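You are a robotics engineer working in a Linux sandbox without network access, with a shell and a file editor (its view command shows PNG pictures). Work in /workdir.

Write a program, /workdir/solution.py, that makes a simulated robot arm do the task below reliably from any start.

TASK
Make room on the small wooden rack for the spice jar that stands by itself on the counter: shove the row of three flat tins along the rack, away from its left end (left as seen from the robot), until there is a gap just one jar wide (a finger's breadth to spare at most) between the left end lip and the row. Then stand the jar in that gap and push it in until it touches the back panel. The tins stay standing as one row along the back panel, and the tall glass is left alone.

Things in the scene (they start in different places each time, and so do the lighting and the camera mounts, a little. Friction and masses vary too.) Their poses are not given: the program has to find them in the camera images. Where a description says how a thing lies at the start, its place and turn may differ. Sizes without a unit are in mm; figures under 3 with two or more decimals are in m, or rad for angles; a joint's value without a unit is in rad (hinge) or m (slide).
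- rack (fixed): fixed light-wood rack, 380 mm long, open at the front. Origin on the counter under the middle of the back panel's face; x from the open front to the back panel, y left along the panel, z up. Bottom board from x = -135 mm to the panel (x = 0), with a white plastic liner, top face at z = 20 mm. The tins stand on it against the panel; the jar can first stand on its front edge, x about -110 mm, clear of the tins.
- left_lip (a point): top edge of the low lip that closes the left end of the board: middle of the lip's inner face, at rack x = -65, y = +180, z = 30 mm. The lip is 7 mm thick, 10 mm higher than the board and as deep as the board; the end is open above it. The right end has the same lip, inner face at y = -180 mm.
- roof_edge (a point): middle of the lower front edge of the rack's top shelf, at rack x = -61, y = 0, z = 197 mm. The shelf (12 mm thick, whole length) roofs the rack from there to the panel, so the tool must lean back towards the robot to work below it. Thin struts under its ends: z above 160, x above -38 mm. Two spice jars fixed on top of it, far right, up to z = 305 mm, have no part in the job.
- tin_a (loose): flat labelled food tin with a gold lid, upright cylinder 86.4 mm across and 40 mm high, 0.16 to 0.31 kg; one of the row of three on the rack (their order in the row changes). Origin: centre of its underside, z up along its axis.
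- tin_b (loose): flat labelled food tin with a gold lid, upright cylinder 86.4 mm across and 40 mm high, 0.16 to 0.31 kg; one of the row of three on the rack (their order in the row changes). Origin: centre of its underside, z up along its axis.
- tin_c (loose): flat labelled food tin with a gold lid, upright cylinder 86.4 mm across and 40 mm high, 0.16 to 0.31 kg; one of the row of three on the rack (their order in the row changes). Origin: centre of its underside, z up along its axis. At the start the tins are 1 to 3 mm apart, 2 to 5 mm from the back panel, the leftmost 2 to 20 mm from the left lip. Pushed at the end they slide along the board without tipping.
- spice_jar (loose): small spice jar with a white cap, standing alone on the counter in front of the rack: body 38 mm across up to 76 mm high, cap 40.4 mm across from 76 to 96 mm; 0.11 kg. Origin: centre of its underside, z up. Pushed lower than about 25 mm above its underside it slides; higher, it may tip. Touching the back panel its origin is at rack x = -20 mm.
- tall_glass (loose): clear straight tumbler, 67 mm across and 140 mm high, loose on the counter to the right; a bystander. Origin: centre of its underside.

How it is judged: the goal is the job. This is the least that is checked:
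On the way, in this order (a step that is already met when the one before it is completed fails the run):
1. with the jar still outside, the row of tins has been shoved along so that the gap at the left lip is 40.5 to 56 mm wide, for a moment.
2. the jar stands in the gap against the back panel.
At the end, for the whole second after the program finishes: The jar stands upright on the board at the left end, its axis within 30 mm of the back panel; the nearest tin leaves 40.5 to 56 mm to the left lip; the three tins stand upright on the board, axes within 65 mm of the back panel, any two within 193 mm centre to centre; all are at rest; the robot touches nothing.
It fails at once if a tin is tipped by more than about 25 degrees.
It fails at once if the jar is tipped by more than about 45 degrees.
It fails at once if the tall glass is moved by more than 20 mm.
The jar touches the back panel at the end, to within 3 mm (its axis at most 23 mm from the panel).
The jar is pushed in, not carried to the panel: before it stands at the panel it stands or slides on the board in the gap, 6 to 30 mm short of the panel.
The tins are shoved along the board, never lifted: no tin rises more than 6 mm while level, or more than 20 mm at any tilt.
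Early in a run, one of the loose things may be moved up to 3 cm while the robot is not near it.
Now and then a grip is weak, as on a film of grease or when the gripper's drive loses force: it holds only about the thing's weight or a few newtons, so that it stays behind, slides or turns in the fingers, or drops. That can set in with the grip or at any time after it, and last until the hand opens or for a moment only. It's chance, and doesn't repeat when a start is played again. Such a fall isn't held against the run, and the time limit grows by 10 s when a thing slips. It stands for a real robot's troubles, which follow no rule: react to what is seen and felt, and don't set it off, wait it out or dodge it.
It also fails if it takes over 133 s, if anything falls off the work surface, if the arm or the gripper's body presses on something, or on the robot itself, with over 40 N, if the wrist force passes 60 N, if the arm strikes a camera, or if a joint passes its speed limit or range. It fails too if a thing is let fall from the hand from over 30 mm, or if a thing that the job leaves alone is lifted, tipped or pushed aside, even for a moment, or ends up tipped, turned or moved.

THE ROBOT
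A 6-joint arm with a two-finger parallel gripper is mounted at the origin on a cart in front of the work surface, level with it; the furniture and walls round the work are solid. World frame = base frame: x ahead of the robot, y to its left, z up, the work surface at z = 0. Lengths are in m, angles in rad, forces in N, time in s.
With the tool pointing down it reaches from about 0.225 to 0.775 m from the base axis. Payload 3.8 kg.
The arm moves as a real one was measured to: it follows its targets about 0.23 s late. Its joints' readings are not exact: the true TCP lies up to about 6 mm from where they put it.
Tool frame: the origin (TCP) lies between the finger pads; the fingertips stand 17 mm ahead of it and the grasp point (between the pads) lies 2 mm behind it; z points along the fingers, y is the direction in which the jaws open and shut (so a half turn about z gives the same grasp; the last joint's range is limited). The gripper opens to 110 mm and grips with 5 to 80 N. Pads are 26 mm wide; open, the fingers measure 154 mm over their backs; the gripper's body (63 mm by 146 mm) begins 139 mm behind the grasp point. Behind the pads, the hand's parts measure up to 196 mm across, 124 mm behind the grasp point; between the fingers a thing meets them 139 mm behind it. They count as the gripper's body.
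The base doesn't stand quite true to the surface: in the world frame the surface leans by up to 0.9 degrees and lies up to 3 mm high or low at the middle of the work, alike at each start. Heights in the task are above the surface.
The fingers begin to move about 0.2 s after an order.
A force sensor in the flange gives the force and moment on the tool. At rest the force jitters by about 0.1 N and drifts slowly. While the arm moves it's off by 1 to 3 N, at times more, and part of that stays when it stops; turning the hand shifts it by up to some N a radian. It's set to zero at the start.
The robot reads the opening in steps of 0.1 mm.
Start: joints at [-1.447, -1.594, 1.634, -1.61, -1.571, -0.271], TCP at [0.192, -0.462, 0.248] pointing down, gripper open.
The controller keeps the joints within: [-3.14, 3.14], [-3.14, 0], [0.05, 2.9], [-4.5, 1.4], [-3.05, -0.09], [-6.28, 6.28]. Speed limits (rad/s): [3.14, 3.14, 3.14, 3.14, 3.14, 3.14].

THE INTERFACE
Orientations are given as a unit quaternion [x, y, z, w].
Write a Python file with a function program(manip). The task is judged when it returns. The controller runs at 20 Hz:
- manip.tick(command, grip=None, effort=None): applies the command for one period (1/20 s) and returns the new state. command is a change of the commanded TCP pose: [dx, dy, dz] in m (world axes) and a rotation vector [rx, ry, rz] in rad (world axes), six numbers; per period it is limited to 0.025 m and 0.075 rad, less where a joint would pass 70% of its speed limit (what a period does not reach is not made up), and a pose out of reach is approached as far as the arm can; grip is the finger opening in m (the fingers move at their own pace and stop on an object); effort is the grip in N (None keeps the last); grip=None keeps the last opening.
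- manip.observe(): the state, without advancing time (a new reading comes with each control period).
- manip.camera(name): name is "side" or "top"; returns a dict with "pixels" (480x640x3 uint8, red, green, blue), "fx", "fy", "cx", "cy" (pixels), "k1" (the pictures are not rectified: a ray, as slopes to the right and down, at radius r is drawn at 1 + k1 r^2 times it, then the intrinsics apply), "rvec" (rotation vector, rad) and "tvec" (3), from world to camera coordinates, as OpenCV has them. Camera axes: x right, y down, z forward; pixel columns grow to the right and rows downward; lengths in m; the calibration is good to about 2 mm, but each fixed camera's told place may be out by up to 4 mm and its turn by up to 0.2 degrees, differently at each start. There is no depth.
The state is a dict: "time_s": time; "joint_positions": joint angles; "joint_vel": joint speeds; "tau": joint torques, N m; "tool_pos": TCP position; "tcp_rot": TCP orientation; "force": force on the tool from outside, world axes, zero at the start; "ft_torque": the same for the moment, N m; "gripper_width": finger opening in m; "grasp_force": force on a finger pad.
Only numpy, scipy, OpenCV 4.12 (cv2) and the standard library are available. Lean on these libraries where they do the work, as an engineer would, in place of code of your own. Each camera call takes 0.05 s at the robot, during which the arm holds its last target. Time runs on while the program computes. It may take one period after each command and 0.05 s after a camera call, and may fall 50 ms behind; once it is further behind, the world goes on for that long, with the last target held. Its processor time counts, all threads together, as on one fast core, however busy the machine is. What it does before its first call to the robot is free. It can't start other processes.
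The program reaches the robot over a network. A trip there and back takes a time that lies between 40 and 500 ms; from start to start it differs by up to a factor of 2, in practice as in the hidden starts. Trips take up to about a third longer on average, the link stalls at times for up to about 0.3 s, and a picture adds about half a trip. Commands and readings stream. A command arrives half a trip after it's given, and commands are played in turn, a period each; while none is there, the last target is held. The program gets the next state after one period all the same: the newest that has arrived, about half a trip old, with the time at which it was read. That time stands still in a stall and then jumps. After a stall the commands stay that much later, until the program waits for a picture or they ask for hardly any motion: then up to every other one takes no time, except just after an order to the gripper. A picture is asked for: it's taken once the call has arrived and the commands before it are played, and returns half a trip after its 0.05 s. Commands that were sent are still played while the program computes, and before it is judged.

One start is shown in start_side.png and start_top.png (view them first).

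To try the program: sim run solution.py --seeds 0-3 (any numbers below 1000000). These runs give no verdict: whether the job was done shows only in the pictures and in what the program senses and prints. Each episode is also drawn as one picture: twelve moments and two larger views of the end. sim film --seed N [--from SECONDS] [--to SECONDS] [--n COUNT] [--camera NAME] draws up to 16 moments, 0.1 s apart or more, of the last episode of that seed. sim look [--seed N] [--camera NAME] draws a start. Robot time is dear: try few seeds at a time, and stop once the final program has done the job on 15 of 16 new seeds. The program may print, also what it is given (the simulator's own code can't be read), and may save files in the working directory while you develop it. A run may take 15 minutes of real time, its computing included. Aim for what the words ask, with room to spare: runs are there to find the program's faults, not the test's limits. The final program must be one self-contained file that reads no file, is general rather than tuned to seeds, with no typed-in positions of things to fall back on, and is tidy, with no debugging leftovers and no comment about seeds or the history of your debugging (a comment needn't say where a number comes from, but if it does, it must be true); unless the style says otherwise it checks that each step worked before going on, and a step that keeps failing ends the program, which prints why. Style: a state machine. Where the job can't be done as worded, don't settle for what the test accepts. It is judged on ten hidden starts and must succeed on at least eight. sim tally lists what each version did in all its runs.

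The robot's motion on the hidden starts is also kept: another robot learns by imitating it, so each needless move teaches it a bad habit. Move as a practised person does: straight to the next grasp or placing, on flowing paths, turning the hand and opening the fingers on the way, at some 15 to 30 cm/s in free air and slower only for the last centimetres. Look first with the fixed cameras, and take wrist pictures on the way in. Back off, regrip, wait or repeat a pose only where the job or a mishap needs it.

View /workdir/start_side.png

View /workdir/start_top.png

```bash
cd /workdir; ls -la; sim --help; sim run --help; sim look --help; sim film --help; nproc; python3 -V
```

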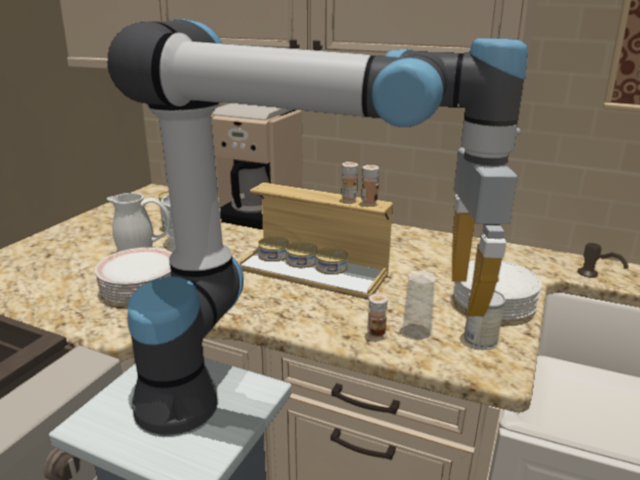

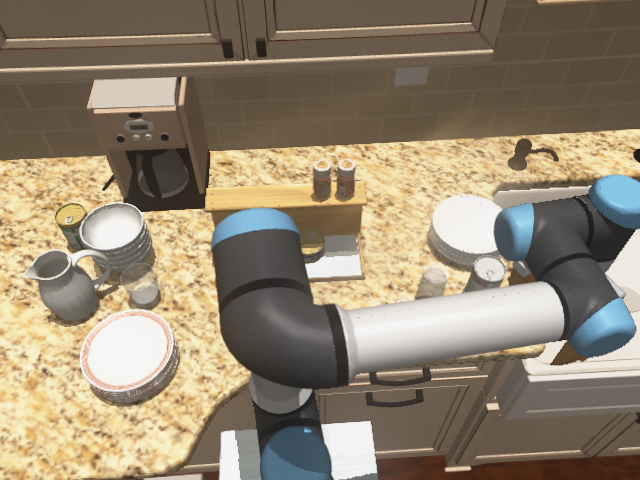

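```text
total 816
drwxr-xr-x  3 agent agent   4096 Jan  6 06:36 .
drwxr-xr-x 23 root  root    4096 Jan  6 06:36 ..
drwxr-xr-x  2 agent agent   4096 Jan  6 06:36 pics
-rw-r--r--  1 agent agent 356917 Jan  1  1970 start_side.png
-rw-r--r--  1 agent agent 458796 Jan  1  1970 start_top.png
usage: sim [-h] {run,look,film,tally} ...

positional arguments:
  {run,look,film,tally}

options:
  -h, --help            show this help message and exit
usage: sim run [-h] [--seeds SEEDS] [--film] program

positional arguments:
  program

options:
  -h, --help     show this help message and exit
  --seeds SEEDS
  --film
usage: sim look [-h] [--seed SEED] [--camera CAMERA]

options:
  -h, --help       show this help message and exit
  --seed SEED
  --camera CAMERA
usage: sim film [-h] [--seed SEED] [--from START] [--to STOP] [--n N]
                [--camera CAMERA]

options:
  -h, --help       show this help message and exit
  --seed SEED
  --from START
  --to STOP
  --n N
  --camera CAMERA
4
Python 3.13.15
```

```bash
cd /workdir; for s in 1 2 3 4 5 6; do sim look --seed $s; done; ls pics; sim tally; python3 -c "import scipy,cv2,matplotlib;print(1)"; pip list 2>/dev/null
```

```text
picture: /workdir/pics/look_1.png
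picture: /workdir/pics/look_2.png
picture: /workdir/pics/look_3.png
picture: /workdir/pics/look_4.png
picture: /workdir/pics/look_5.png
picture: /workdir/pics/look_6.png
look_1.png
look_2.png
look_3.png
look_4.png
look_5.png
look_6.png
no runs yet
Traceback (most recent call last):
  File "<string>", line 1, in <module>
    import scipy,cv2,matplotlib;print(1)
    ^^^^^^^^^^^^^^^^^^^^^^^^^^^
ModuleNotFoundError: No module named 'matplotlib'
```

View /workdir/pics/look_1.png

```bash
cd /workdir; python3 -c "
import cv2,numpy as np
im=[cv2.imread(f'pics/look_{s}.png') for s in range(1,7)]
print(im[0].shape)
"
```

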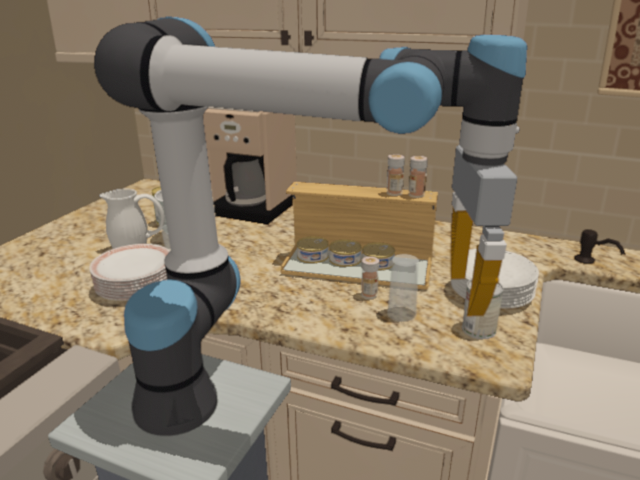

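```text
(480, 640, 3)
```

```bash
cd /workdir; for s in 7 8 9 10 11 12; do sim look --seed $s >/dev/null; done; python3 -c "
import cv2,numpy as np
im=[cv2.resize(cv2.imread(f'pics/look_{s}.png')[130:370,190:530],None,fx=1.5,fy=1.5,interpolation=cv2.INTER_CUBIC) for s in range(1,13)]
cv2.imwrite('m_side.png',np.vstack([np.hstack(im[i:i+3]) for i in range(0,12,3)]))
"; for s in 1 2 3 4 5 6 7 8 9 10 11 12; do sim look --seed $s --camera top; done | tail -1; ls pics
```

View /workdir/m_side.png

```text
picture: /workdir/pics/look_24.png
look_1.png
look_10.png
look_11.png
look_12.png
look_13.png
look_14.png
look_15.png
look_16.png
look_17.png
look_18.png
look_19.png
look_2.png
look_20.png
look_21.png
look_22.png
look_23.png
look_24.png
look_3.png
look_4.png
look_5.png
look_6.png
look_7.png
look_8.png
look_9.png
```

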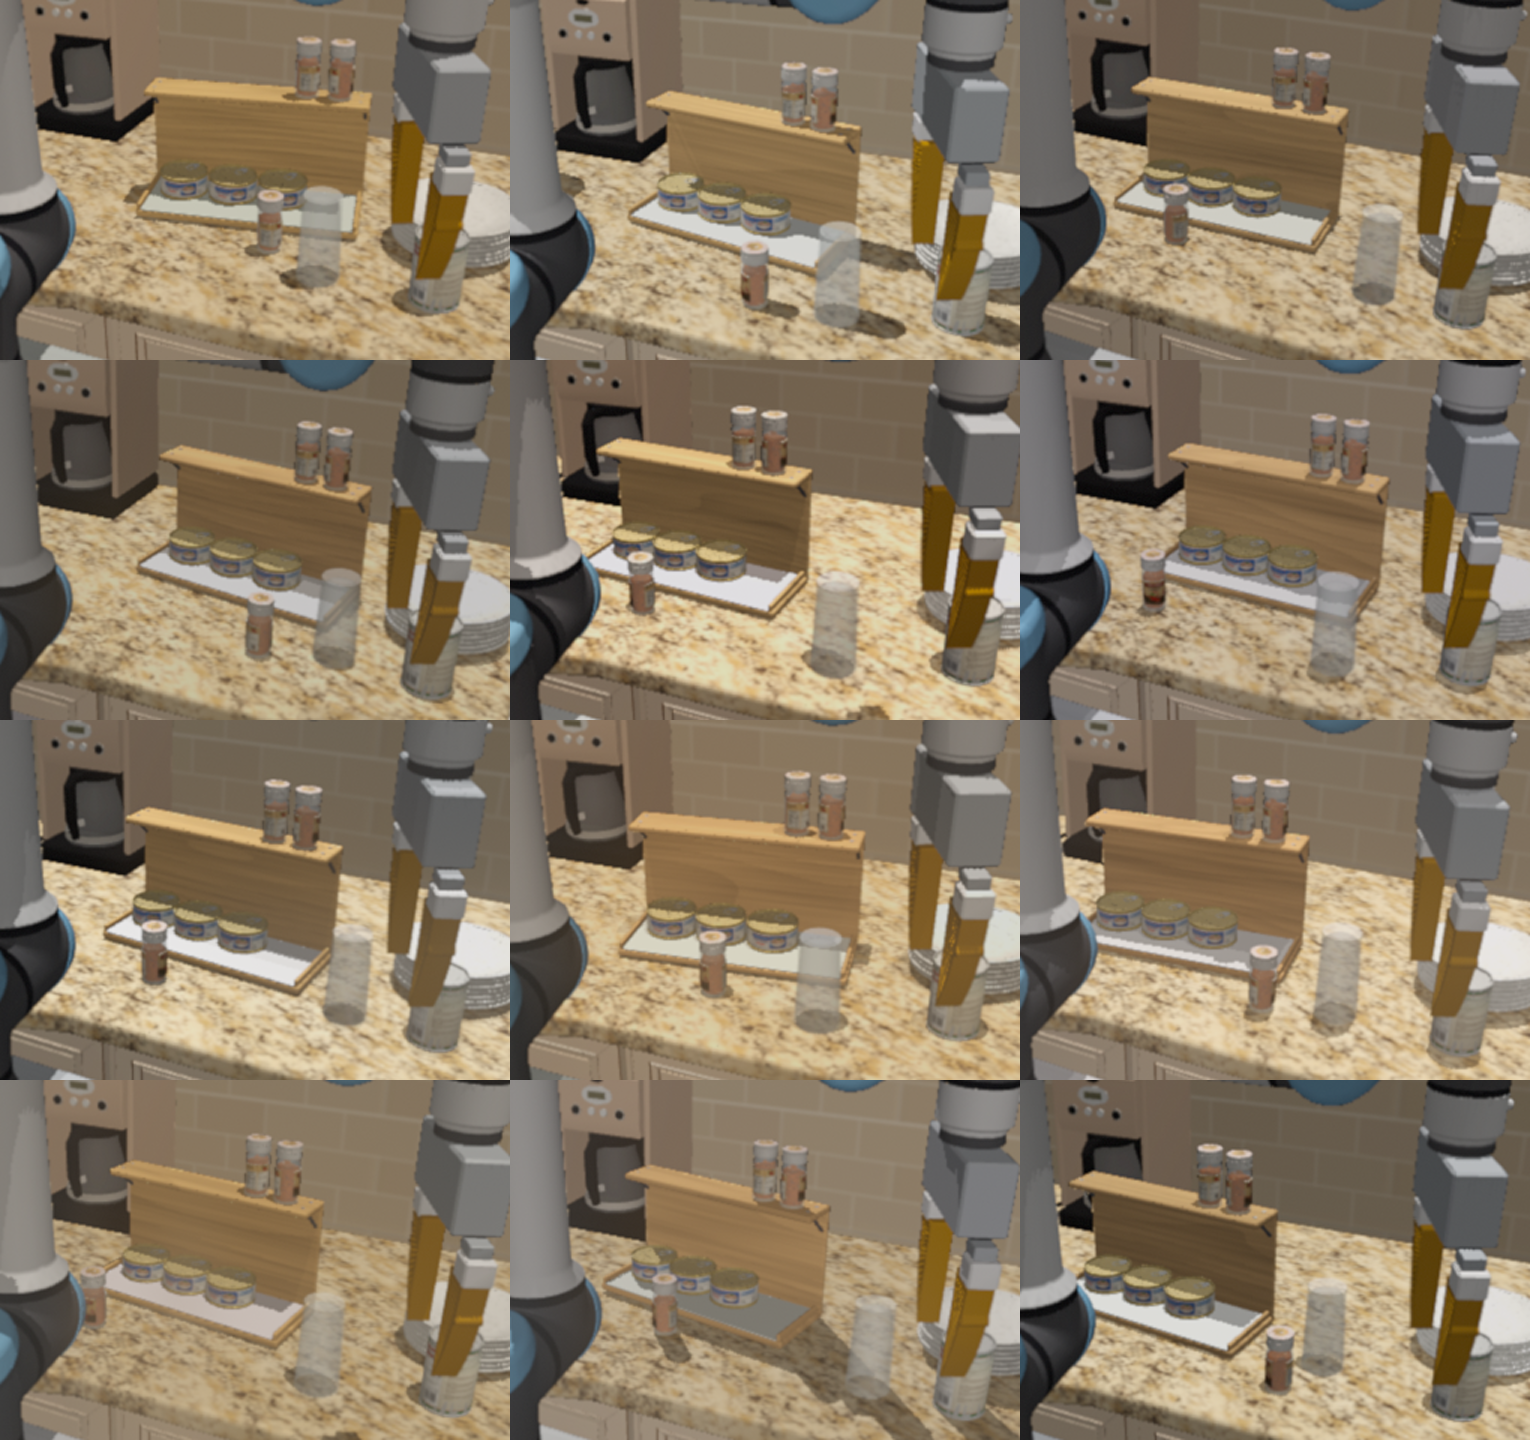

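```bash
cd /workdir; python3 -c "
import cv2,numpy as np
im=[cv2.resize(cv2.imread(f'pics/look_{s}.png')[130:370,150:490],None,fx=1.5,fy=1.5,interpolation=cv2.INTER_CUBIC) for s in range(13,25)]
cv2.imwrite('m_top.png',np.vstack([np.hstack(im[i:i+3]) for i in range(0,12,3)]))
"
```

View /workdir/m_top.png

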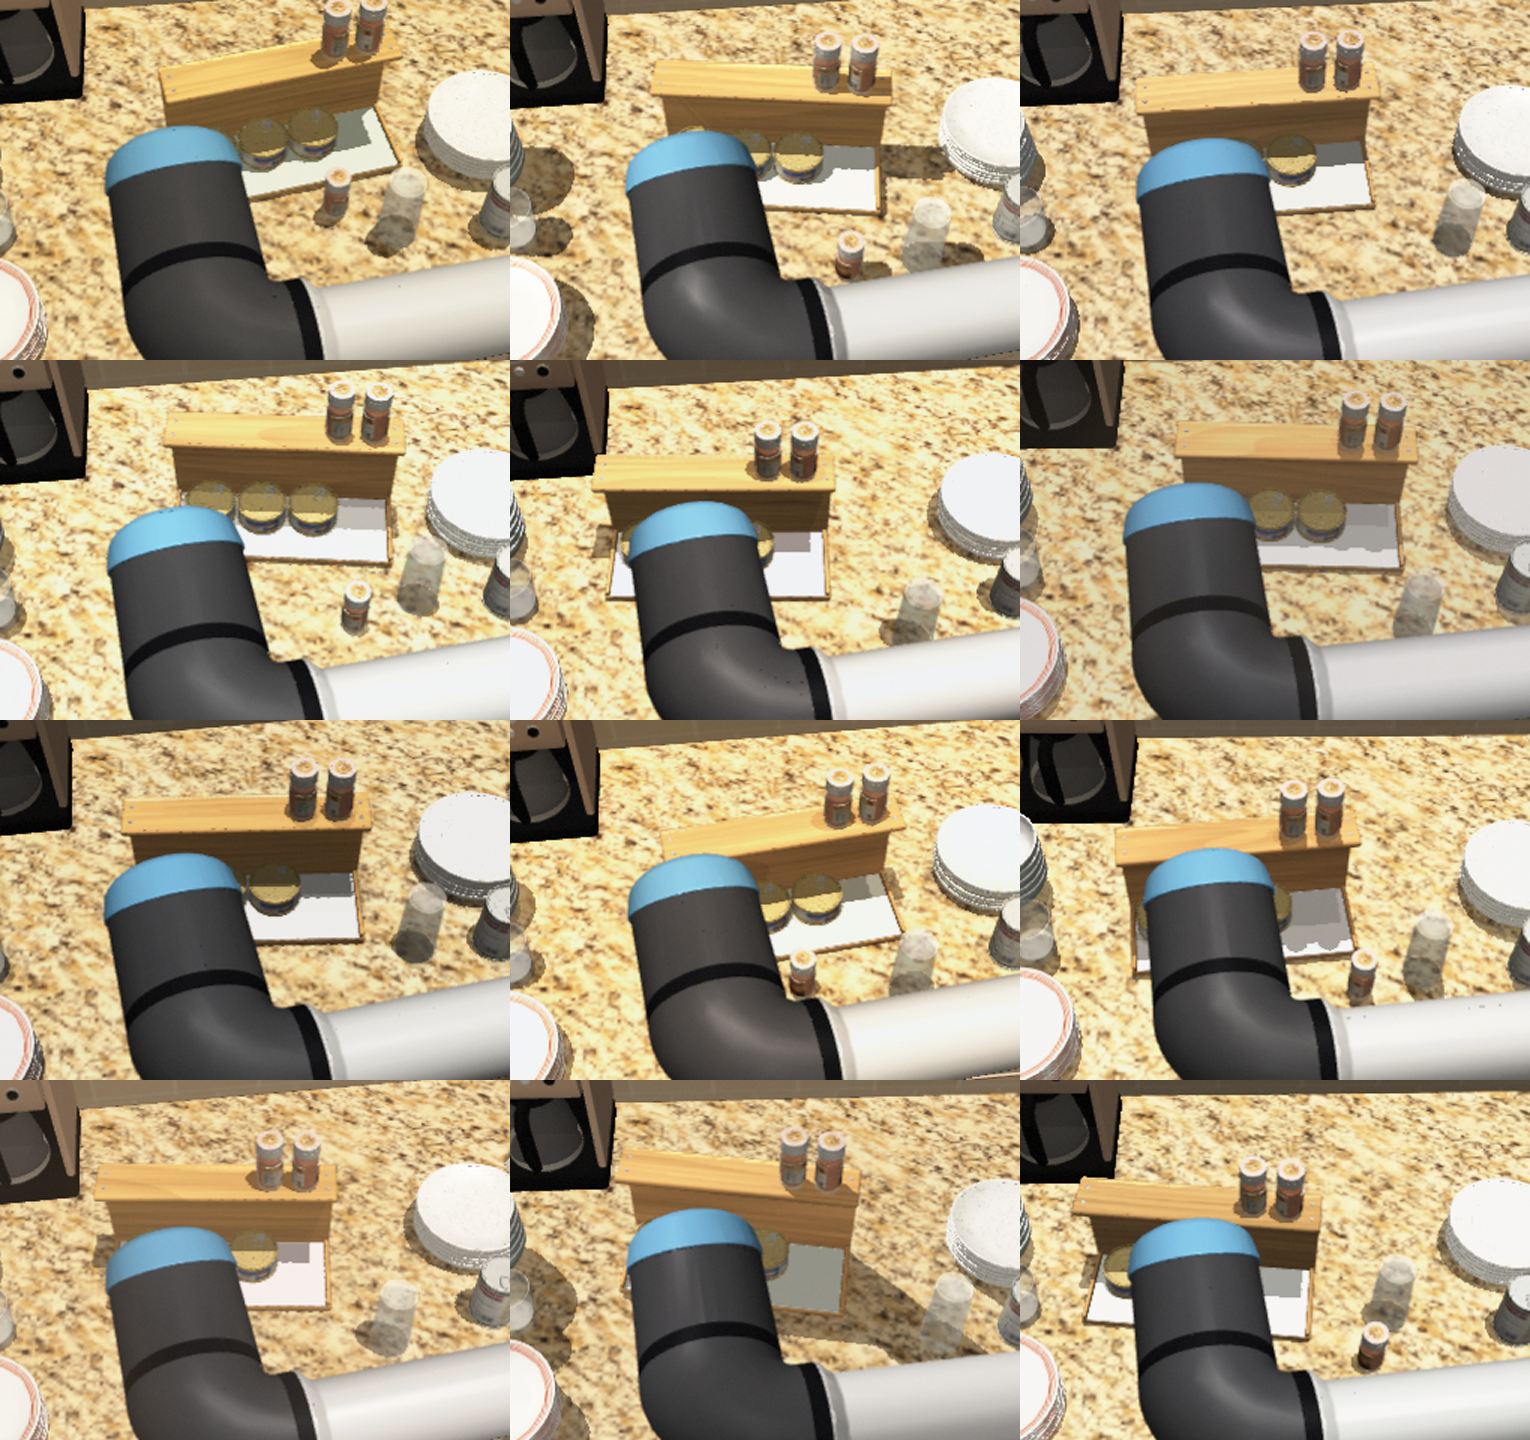

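```bash
cd /workdir; mkdir -p data; cat > cap.py <<'E'
import numpy as np, pickle, time, os
def program(manip):
    s=manip.observe()
    a=manip.camera("side"); b=manip.camera("top")
    s2=manip.observe()
    n=len([f for f in os.listdir('data') if f.startswith('cap')])
    tag=int(abs(a['tvec'][0])*1e7)%100000
    pickle.dump((s,a,b),open(f'data/cap_{tag}.pkl','wb'))
    print(tag,s,s2['time_s'])
    for c in (a,b): print({k:v for k,v in c.items() if k!='pixels'})
E
time sim run cap.py --seeds 0-1; ls data pics
```

```text
seed 0: ran (2.38 s)
  peaks (forces smoothed over 0.04 s; joint_speed as a share of its limit): {'wrist_N': 0.02, 'joint_speed': 0.0}
  printed:
    82123 {'time_s': 0.0, 'joint_positions': array([-1.447308, -1.594296,  1.6338  , -1.610304, -1.5708  , -0.271308]), 'joint_vel': array([ 0.00156911, -0.00079449, -0.00268792, -0.00189118, -0.00231917,
           -0.00038548]), 'tau': array([ 4.36272803e-01, -2.37623123e+01, -2.45267356e+01, -2.78450649e+00,
            5.10729314e-02,  1.27359630e-03]), 'tool_pos': array([ 0.19231277, -0.46153544,  0.24810148]), 'tcp_rot': array([ 5.54698030e-01,  8.32051739e-01, -2.59025725e-06, -1.91794854e-07]), 'force': array([0., 0., 0.]), 'ft_torque': array([-8.32900553e-05, -1.17191769e-03,  7.08905197e-04]), 'grasp_force': 0.0, 'gripper_width': 0.110484} 0.925
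    {'fx': 542.9289330972199, 'fy': 542.9289330972199, 'cx': 321.3925449842028, 'cy': 239.4963793045512, 'k1': -0.058213236488734534, 'rvec': array([ 1.71558062, -1.15385681,  0.73011149]), 'tvec': array([-0.25821239,  0.30765813,  0.97095793])}
    {'fx': 563.7104926484286, 'fy': 563.7104926484286, 'cx': 317.0098679152023, 'cy': 242.75457616092217, 'k1': 0.04789553649555034, 'rvec': array([ 1.8218941 , -1.90894627,  0.64402537]), 'tvec': array([-0.01445491,  0.50455966,  1.10739703])}
seed 1: ran (2.32 s)
  peaks (forces smoothed over 0.04 s; joint_speed as a share of its limit): {'wrist_N': 0.02, 'joint_speed': 0.0}
  printed:
    69951 {'time_s': 0.0, 'joint_positions': array([-1.447296, -1.594296,  1.6338  , -1.610304, -1.5708  , -0.271296]), 'joint_vel': array([-0.00049761,  0.00066241, -0.00224712, -0.00077172,  0.00343187,
            0.00222224]), 'tau': array([ 4.37017202e-01, -2.37668136e+01, -2.45250366e+01, -2.78399670e+00,
            5.48662227e-02,  3.09717009e-03]), 'tool_pos': array([ 0.1923183 , -0.46153313,  0.24810148]), 'tcp_rot': array([ 5.54698030e-01,  8.32051739e-01, -2.59025955e-06, -1.91763771e-07]), 'force': array([0., 0., 0.]), 'ft_torque': array([0.01358319, 0.00905494, 0.0051183 ]), 'grasp_force': 0.0, 'gripper_width': 0.110484} 0.8833
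    {'fx': 542.9289330972199, 'fy': 542.9289330972199, 'cx': 321.3925449842028, 'cy': 239.4963793045512, 'k1': -0.058213236488734534, 'rvec': array([ 1.74891622, -1.16585978,  0.72529005]), 'tvec': array([-0.26699519,  0.3019794 ,  0.97253008])}
    {'fx': 563.7104926484286, 'fy': 563.7104926484286, 'cx': 317.0098679152023, 'cy': 242.75457616092217, 'k1': 0.04789553649555034, 'rvec': array([ 1.79258851, -1.95798534,  0.62100294]), 'tvec': array([-0.01475057,  0.48279552,  1.11345716])}
2 run
data:
cap_69951.pkl
cap_82123.pkl

pics:
look_1.png
look_10.png
look_11.png
look_12.png
look_13.png
look_14.png
look_15.png
look_16.png
look_17.png
look_18.png
look_19.png
look_2.png
look_20.png
look_21.png
look_22.png
look_23.png
look_24.png
look_3.png
look_4.png
look_5.png
look_6.png
look_7.png
look_8.png
look_9.png

real	0m22.840s
user	0m0.064s
sys	0m0.013s
```

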